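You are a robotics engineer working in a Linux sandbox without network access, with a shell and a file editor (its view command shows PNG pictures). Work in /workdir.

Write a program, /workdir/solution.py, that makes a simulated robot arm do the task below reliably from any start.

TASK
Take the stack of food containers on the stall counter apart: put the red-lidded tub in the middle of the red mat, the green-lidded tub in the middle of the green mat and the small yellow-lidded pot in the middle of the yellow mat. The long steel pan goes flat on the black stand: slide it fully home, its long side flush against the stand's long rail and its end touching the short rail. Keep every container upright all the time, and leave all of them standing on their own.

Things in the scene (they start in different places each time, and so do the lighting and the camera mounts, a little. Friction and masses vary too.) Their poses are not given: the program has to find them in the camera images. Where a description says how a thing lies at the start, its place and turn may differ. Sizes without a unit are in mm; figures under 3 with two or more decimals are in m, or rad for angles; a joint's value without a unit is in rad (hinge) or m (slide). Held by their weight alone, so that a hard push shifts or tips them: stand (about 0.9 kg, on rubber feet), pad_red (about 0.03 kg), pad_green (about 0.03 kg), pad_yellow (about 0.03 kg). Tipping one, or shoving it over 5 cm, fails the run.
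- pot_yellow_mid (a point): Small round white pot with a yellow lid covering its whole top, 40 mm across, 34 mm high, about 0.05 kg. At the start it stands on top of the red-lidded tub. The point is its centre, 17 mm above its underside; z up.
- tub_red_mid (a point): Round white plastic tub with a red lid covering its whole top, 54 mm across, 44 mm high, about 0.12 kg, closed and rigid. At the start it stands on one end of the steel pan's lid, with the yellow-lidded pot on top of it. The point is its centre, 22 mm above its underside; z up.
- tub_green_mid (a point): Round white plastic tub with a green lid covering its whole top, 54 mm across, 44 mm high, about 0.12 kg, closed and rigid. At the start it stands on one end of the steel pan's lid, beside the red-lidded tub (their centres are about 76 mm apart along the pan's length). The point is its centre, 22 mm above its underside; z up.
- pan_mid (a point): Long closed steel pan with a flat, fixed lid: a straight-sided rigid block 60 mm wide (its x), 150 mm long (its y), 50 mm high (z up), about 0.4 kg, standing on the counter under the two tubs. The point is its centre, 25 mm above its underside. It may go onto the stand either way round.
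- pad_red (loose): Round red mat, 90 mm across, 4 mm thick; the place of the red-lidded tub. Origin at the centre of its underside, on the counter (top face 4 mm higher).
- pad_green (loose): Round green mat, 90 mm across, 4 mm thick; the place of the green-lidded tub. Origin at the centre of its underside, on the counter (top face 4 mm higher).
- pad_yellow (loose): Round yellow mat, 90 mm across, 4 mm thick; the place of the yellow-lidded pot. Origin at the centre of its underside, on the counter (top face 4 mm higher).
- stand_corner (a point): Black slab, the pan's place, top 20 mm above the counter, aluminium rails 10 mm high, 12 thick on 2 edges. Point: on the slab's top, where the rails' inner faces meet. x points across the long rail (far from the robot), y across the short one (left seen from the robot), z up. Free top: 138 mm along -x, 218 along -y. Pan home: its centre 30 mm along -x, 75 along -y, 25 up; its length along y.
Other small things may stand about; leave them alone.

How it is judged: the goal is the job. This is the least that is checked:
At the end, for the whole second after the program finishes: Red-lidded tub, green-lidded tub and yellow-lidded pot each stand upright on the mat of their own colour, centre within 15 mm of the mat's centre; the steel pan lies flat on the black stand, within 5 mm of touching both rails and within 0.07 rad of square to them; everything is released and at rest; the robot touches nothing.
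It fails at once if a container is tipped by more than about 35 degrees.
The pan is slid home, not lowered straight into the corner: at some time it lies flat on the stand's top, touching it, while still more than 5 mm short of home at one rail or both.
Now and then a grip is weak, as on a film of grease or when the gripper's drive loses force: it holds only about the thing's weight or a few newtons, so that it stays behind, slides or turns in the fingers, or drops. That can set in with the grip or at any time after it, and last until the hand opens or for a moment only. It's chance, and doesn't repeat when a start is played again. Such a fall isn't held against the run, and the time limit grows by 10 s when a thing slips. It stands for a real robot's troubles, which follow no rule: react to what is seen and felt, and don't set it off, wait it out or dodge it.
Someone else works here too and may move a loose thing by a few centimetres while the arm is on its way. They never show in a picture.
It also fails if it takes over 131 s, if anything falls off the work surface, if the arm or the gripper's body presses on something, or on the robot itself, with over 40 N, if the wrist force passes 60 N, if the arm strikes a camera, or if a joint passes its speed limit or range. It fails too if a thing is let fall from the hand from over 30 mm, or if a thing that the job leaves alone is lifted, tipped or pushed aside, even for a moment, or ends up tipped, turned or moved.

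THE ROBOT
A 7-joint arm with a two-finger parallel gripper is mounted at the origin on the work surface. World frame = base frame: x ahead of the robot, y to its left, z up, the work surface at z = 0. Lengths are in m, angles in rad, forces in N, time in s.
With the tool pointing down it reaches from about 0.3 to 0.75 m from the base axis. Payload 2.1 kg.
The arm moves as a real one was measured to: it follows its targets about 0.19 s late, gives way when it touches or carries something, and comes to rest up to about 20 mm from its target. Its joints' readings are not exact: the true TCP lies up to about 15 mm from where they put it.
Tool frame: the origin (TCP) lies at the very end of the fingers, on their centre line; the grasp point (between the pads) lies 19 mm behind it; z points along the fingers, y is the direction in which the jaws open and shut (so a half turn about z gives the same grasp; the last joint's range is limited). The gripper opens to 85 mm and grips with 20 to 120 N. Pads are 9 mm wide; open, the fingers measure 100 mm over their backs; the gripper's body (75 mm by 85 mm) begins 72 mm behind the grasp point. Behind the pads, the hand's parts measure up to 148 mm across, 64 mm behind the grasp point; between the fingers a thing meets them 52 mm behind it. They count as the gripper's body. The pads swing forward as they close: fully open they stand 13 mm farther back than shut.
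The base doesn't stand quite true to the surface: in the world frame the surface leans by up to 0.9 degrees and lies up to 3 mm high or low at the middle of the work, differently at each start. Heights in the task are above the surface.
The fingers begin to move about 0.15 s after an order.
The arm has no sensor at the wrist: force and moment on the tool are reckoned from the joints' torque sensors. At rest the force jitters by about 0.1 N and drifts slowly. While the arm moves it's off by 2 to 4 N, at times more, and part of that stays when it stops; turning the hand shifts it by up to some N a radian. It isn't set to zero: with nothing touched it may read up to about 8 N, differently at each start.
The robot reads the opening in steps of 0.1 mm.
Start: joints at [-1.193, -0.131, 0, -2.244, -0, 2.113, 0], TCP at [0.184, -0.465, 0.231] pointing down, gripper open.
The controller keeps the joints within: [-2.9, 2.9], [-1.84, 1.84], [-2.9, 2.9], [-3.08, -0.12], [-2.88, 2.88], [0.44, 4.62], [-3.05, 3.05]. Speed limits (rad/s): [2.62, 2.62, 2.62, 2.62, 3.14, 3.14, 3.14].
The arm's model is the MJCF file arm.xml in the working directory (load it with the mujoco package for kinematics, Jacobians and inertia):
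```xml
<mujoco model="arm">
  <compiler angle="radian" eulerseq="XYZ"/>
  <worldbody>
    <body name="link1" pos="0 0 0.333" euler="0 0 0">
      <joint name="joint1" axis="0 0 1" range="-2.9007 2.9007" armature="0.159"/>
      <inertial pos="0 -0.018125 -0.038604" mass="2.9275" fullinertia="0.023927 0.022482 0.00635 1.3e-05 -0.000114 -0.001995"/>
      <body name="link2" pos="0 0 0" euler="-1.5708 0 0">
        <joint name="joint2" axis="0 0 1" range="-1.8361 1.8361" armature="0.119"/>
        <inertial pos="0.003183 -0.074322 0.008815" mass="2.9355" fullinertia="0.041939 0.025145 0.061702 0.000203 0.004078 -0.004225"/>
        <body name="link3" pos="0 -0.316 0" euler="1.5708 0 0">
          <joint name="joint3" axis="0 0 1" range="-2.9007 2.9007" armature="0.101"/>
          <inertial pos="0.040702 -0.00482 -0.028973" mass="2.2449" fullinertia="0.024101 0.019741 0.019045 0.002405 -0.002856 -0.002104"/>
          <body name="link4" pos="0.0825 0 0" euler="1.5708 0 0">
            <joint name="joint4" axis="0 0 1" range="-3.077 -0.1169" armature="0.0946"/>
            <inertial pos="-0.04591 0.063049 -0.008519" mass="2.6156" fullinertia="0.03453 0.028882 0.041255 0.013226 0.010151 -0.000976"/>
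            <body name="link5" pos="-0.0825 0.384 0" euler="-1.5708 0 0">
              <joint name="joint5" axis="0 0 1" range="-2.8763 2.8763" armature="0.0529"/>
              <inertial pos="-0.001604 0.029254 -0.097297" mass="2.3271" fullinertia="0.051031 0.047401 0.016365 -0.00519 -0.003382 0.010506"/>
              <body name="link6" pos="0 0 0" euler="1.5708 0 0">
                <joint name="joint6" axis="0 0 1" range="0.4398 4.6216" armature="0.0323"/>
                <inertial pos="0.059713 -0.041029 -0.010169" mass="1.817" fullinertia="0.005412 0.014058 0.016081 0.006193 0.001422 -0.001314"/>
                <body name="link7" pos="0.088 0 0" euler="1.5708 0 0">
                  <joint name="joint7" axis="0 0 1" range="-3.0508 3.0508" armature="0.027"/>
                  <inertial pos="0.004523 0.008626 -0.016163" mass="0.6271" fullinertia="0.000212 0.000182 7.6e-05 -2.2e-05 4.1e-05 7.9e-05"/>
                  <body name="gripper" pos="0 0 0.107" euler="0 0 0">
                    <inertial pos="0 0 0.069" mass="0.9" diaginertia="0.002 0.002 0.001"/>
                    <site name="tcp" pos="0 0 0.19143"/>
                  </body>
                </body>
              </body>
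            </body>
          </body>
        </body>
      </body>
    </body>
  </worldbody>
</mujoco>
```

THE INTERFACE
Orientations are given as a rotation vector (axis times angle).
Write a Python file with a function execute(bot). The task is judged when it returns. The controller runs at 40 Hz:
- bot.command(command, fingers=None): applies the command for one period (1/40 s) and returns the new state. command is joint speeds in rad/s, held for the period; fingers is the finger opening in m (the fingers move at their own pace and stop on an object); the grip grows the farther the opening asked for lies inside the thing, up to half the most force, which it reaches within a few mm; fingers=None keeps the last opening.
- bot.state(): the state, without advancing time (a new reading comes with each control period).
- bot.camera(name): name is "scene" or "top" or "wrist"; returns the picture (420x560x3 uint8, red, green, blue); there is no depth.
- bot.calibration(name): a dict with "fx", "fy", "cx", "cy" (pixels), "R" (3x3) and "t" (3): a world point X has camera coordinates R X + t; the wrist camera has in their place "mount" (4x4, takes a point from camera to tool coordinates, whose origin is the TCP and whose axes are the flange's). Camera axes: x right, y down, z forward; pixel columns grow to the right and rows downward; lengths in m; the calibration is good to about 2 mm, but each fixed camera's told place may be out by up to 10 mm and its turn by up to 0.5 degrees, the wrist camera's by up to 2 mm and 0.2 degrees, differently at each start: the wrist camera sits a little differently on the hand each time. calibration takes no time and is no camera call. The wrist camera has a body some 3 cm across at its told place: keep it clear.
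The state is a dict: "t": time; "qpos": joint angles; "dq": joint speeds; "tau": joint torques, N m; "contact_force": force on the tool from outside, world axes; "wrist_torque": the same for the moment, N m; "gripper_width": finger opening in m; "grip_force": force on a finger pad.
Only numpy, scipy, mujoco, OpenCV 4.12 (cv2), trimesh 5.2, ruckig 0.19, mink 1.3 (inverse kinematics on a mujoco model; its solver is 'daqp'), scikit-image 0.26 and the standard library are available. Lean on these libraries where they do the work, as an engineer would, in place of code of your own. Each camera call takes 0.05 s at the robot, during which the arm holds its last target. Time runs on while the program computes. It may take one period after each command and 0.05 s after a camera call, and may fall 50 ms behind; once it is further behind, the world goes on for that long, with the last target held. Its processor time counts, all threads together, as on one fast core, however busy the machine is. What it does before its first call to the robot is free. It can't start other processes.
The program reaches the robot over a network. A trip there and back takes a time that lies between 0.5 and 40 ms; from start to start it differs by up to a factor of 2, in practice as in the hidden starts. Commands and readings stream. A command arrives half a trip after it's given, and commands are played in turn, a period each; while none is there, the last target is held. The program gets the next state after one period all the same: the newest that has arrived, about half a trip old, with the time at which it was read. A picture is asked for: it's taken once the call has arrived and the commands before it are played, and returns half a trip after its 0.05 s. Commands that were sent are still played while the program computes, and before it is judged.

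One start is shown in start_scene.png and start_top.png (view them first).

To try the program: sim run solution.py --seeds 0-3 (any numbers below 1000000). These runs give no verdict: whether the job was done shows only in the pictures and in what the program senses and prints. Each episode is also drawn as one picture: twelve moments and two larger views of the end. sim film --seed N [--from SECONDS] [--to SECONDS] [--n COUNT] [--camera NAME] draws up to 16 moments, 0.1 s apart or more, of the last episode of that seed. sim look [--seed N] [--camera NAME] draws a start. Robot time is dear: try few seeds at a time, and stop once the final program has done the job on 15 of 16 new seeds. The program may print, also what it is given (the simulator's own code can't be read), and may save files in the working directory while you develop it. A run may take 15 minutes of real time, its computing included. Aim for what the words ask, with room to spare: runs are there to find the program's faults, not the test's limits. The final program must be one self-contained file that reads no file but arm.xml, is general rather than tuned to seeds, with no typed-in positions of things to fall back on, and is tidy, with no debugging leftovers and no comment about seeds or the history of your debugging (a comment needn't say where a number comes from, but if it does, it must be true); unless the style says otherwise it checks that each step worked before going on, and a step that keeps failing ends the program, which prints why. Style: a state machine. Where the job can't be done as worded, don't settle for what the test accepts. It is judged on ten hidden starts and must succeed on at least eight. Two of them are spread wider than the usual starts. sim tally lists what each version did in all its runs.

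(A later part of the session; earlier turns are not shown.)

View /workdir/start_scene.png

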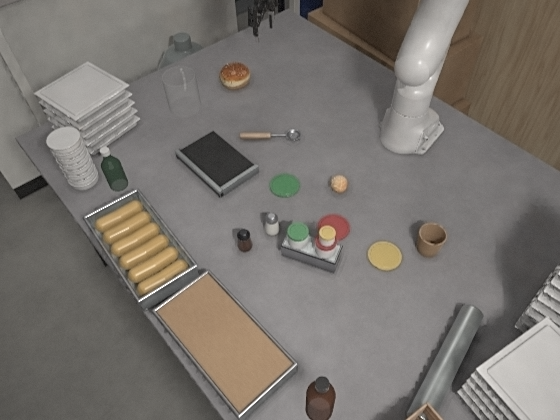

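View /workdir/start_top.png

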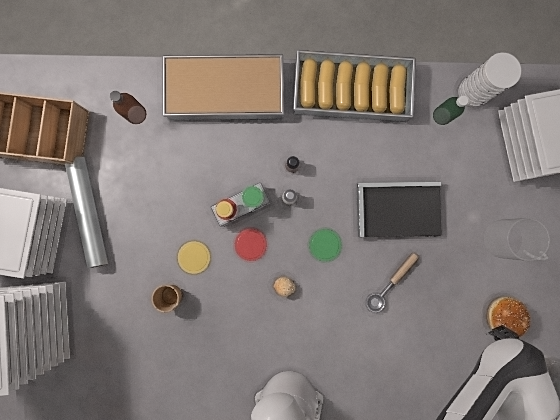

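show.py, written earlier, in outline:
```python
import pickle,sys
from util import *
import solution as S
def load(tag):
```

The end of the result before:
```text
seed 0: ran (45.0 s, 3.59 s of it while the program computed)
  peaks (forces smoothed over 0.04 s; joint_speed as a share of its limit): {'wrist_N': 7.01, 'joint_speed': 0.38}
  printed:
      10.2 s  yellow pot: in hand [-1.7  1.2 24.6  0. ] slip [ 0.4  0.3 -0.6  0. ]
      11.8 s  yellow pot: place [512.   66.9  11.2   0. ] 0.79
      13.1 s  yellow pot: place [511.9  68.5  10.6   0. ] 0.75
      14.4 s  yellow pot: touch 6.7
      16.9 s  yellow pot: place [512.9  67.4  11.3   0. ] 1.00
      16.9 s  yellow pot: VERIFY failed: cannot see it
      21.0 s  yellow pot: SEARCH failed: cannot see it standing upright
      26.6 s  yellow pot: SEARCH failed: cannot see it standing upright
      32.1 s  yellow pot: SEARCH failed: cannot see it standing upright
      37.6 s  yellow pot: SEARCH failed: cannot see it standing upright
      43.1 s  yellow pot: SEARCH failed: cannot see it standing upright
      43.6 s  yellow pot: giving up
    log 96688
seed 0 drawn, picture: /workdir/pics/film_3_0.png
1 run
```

```bash
cd /workdir; python show.py 96688 p 0 18; cp m.png m2.png; python show.py 96688 i 0 21
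```

View /workdir/m.png

View /workdir/m2.png

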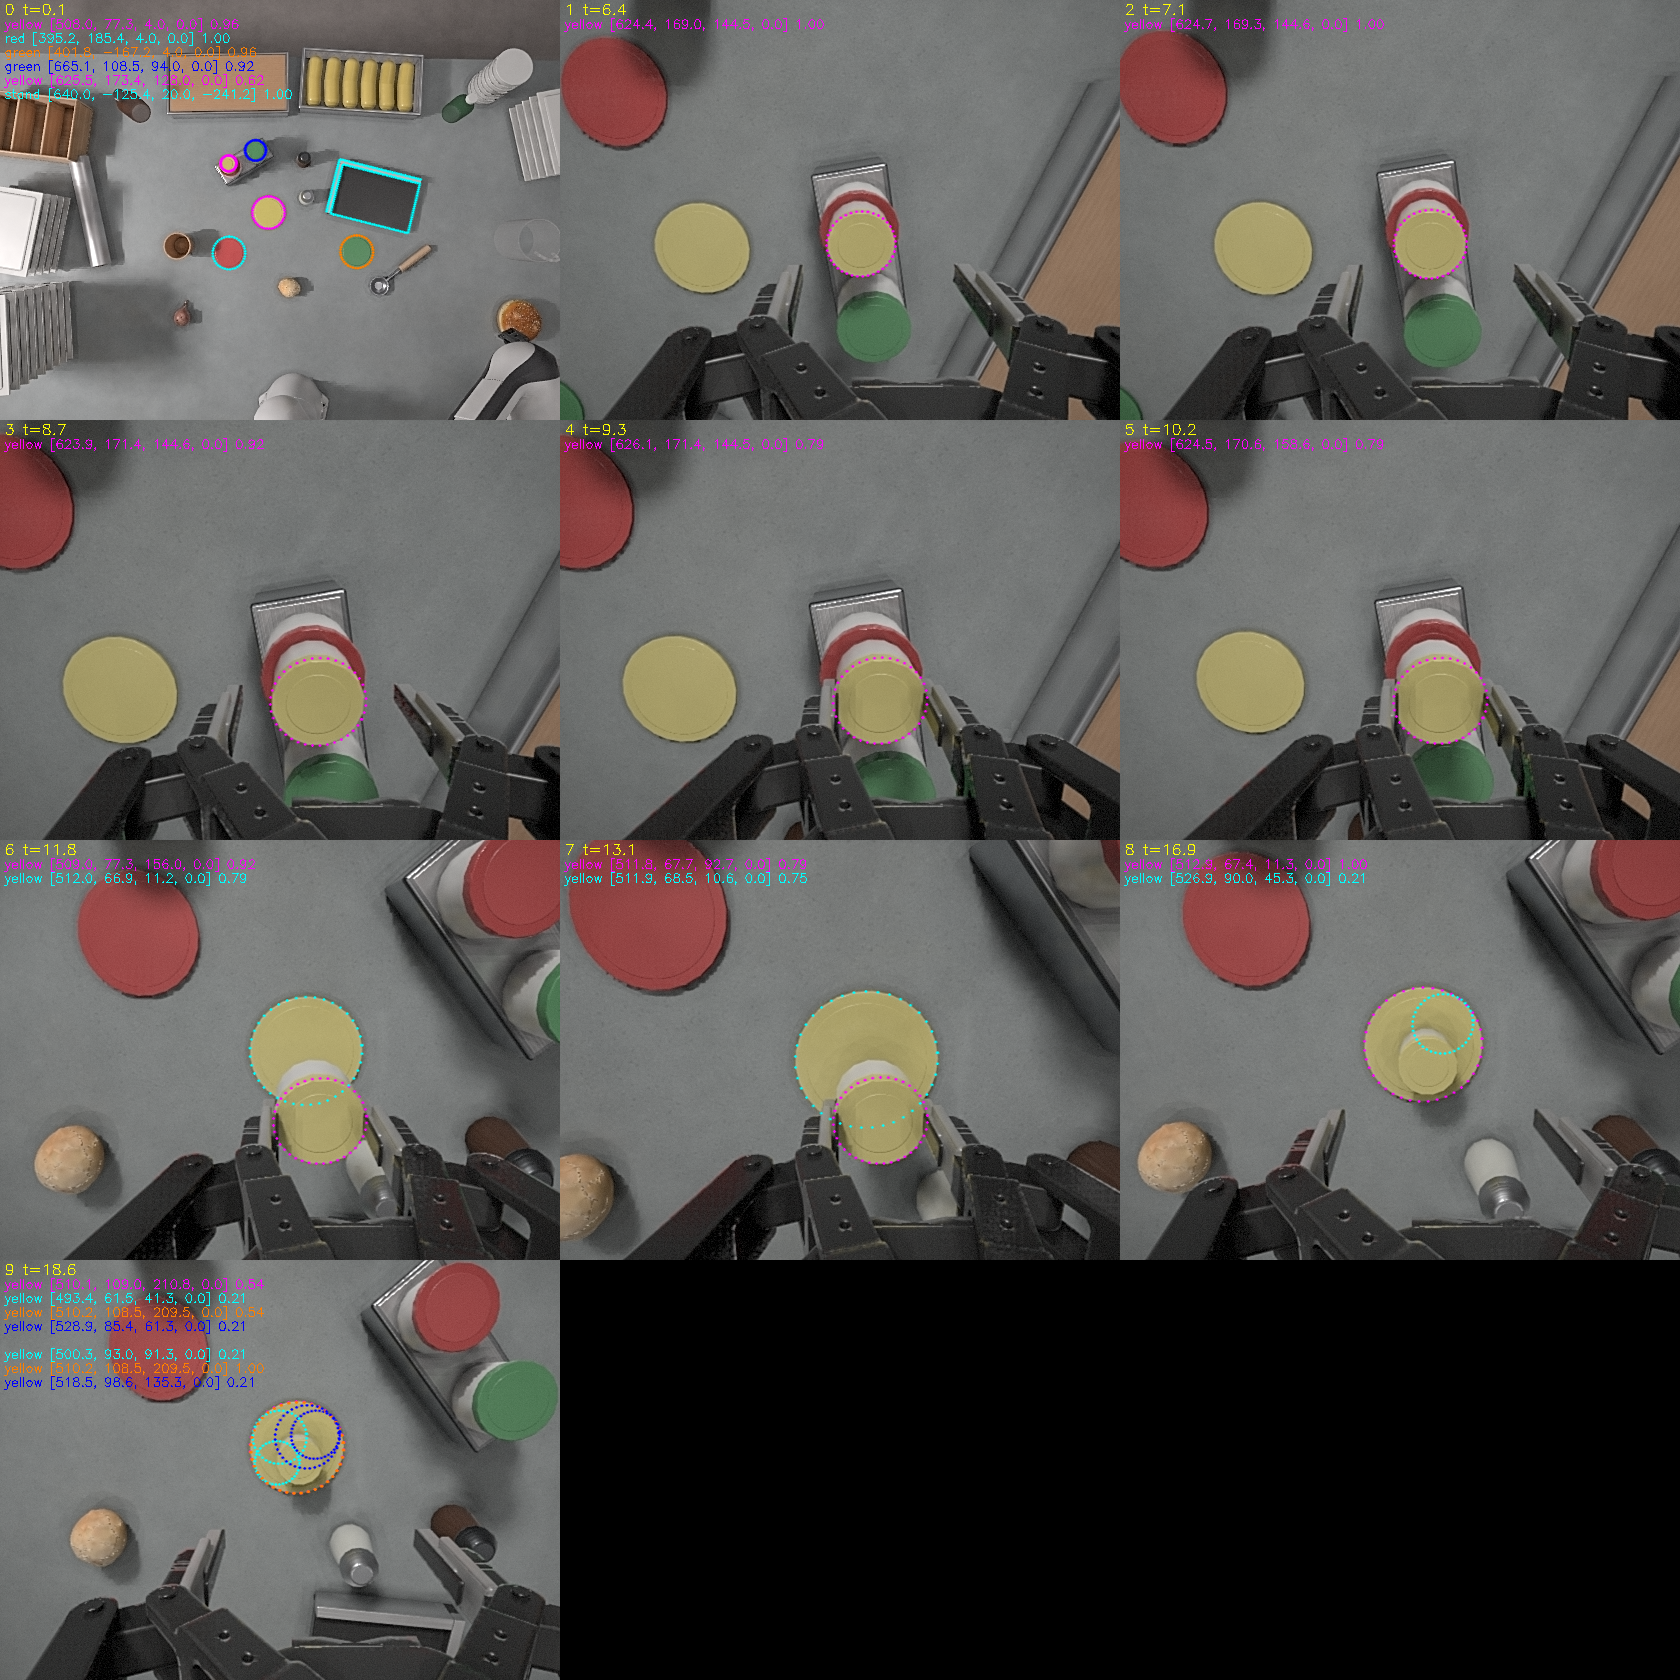

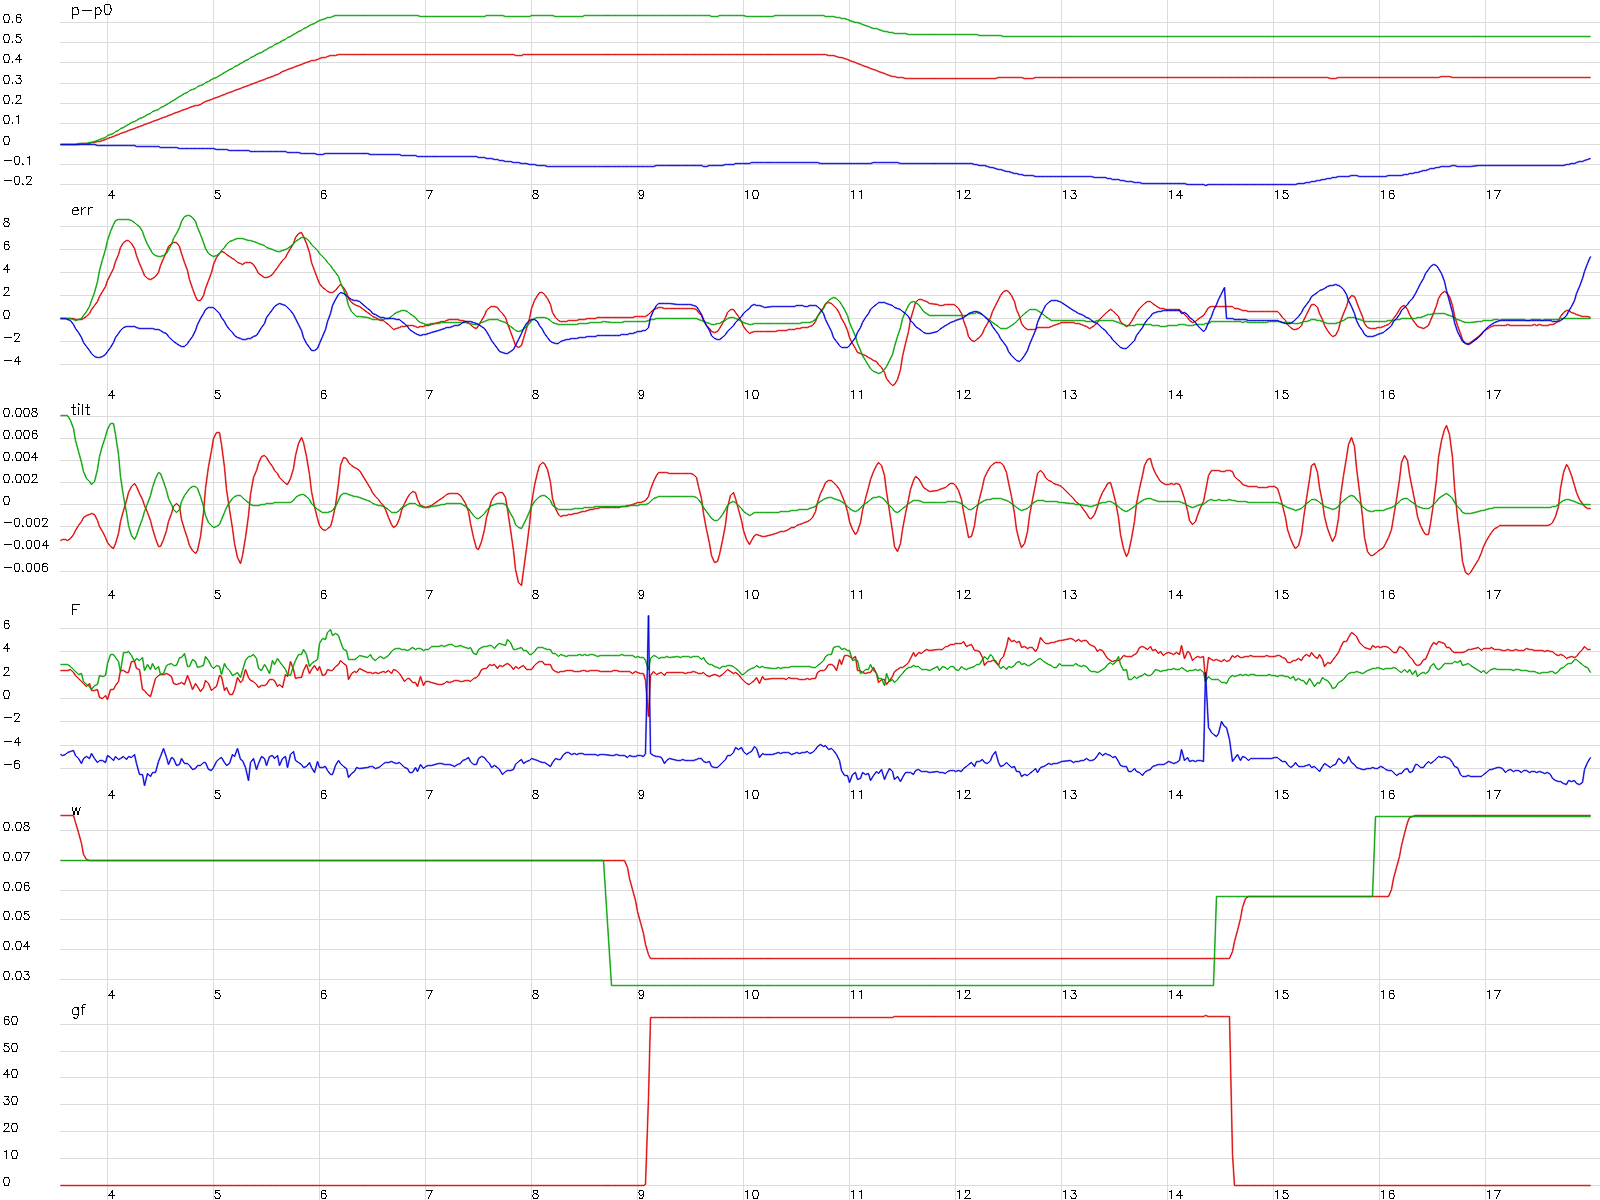

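```bash
cd /workdir; cat > an5.py <<'E'
from show import *
from scipy.optimize import least_squares
log,pics,fits,cal,views=load('96688')
out=[]
for i,(x,y) in [(3,(250,200)),(7,(240,180)),(8,(235,140)),(9,(230,120))]:
    v=views[i];im=cv2.resize(v.image[y:y+140,x:x+140,::-1],None,fx=6,fy=6,interpolation=cv2.INTER_CUBIC)
    for p in v.outline('yellow')[0][::2]: cv2.circle(im,tuple(((p-[x,y]+.5)*6).astype(int).tolist()),1,(255,0,255),-1)
    out.append(im)
mont(out,2)
for th in (.003,.005,.007,.009):
  for r in (.02,.0205,.021):
    print(th,r,[np.round(S.find_disc(views[i],'yellow',r,th,np.array([.624,.17,.14]),.03,True).pose[:3]*1e3,1).tolist() for i in (1,2,3,4)])
E
python an5.py
```

View /workdir/m.png

```text
0.003 0.02 [[623.9, 169.9, 146.4], [624.2, 170.0, 146.2], [623.7, 171.5, 144.1], [625.1, 172.5, 146.6]]
0.003 0.0205 [[624.9, 168.2, 141.3], [625.3, 168.5, 141.4], [624.7, 170.0, 140.6], [626.2, 171.0, 143.0]]
0.003 0.021 [[625.9, 166.6, 136.3], [626.3, 167.0, 136.6], [625.7, 168.6, 137.0], [627.2, 169.6, 139.5]]
0.005 0.02 [[624.4, 169.0, 144.5], [624.7, 169.3, 144.6], [624.3, 170.6, 142.7], [626.1, 171.4, 144.4]]
0.005 0.0205 [[625.4, 167.4, 139.5], [625.8, 167.8, 139.8], [625.3, 169.2, 139.1], [627.1, 169.9, 140.9]]
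0.005 0.021 [[626.4, 165.8, 134.4], [626.8, 166.3, 135.0], [626.3, 167.7, 135.5], [628.1, 168.5, 137.3]]
0.007 0.02 [[624.9, 168.0, 142.3], [625.2, 168.4, 142.7], [624.9, 169.5, 140.9], [626.9, 170.2, 142.3]]
0.007 0.0205 [[625.9, 166.4, 137.3], [626.3, 166.9, 137.9], [625.9, 168.1, 137.3], [627.9, 168.7, 138.7]]
0.007 0.021 [[626.9, 164.8, 132.2], [627.3, 165.4, 133.1], [626.9, 166.6, 133.8], [629.0, 167.3, 135.1]]
0.009 0.02 [[625.5, 167.0, 140.1], [625.8, 167.5, 140.7], [625.6, 168.5, 139.1], [627.7, 169.1, 140.3]]
0.009 0.0205 [[626.5, 165.4, 135.0], [626.8, 166.0, 135.9], [626.6, 167.0, 135.5], [628.7, 167.6, 136.7]]
0.009 0.021 [[627.5, 163.8, 130.0], [627.9, 164.5, 131.1], [627.6, 165.5, 132.0], [629.8, 166.2, 133.2]]
```

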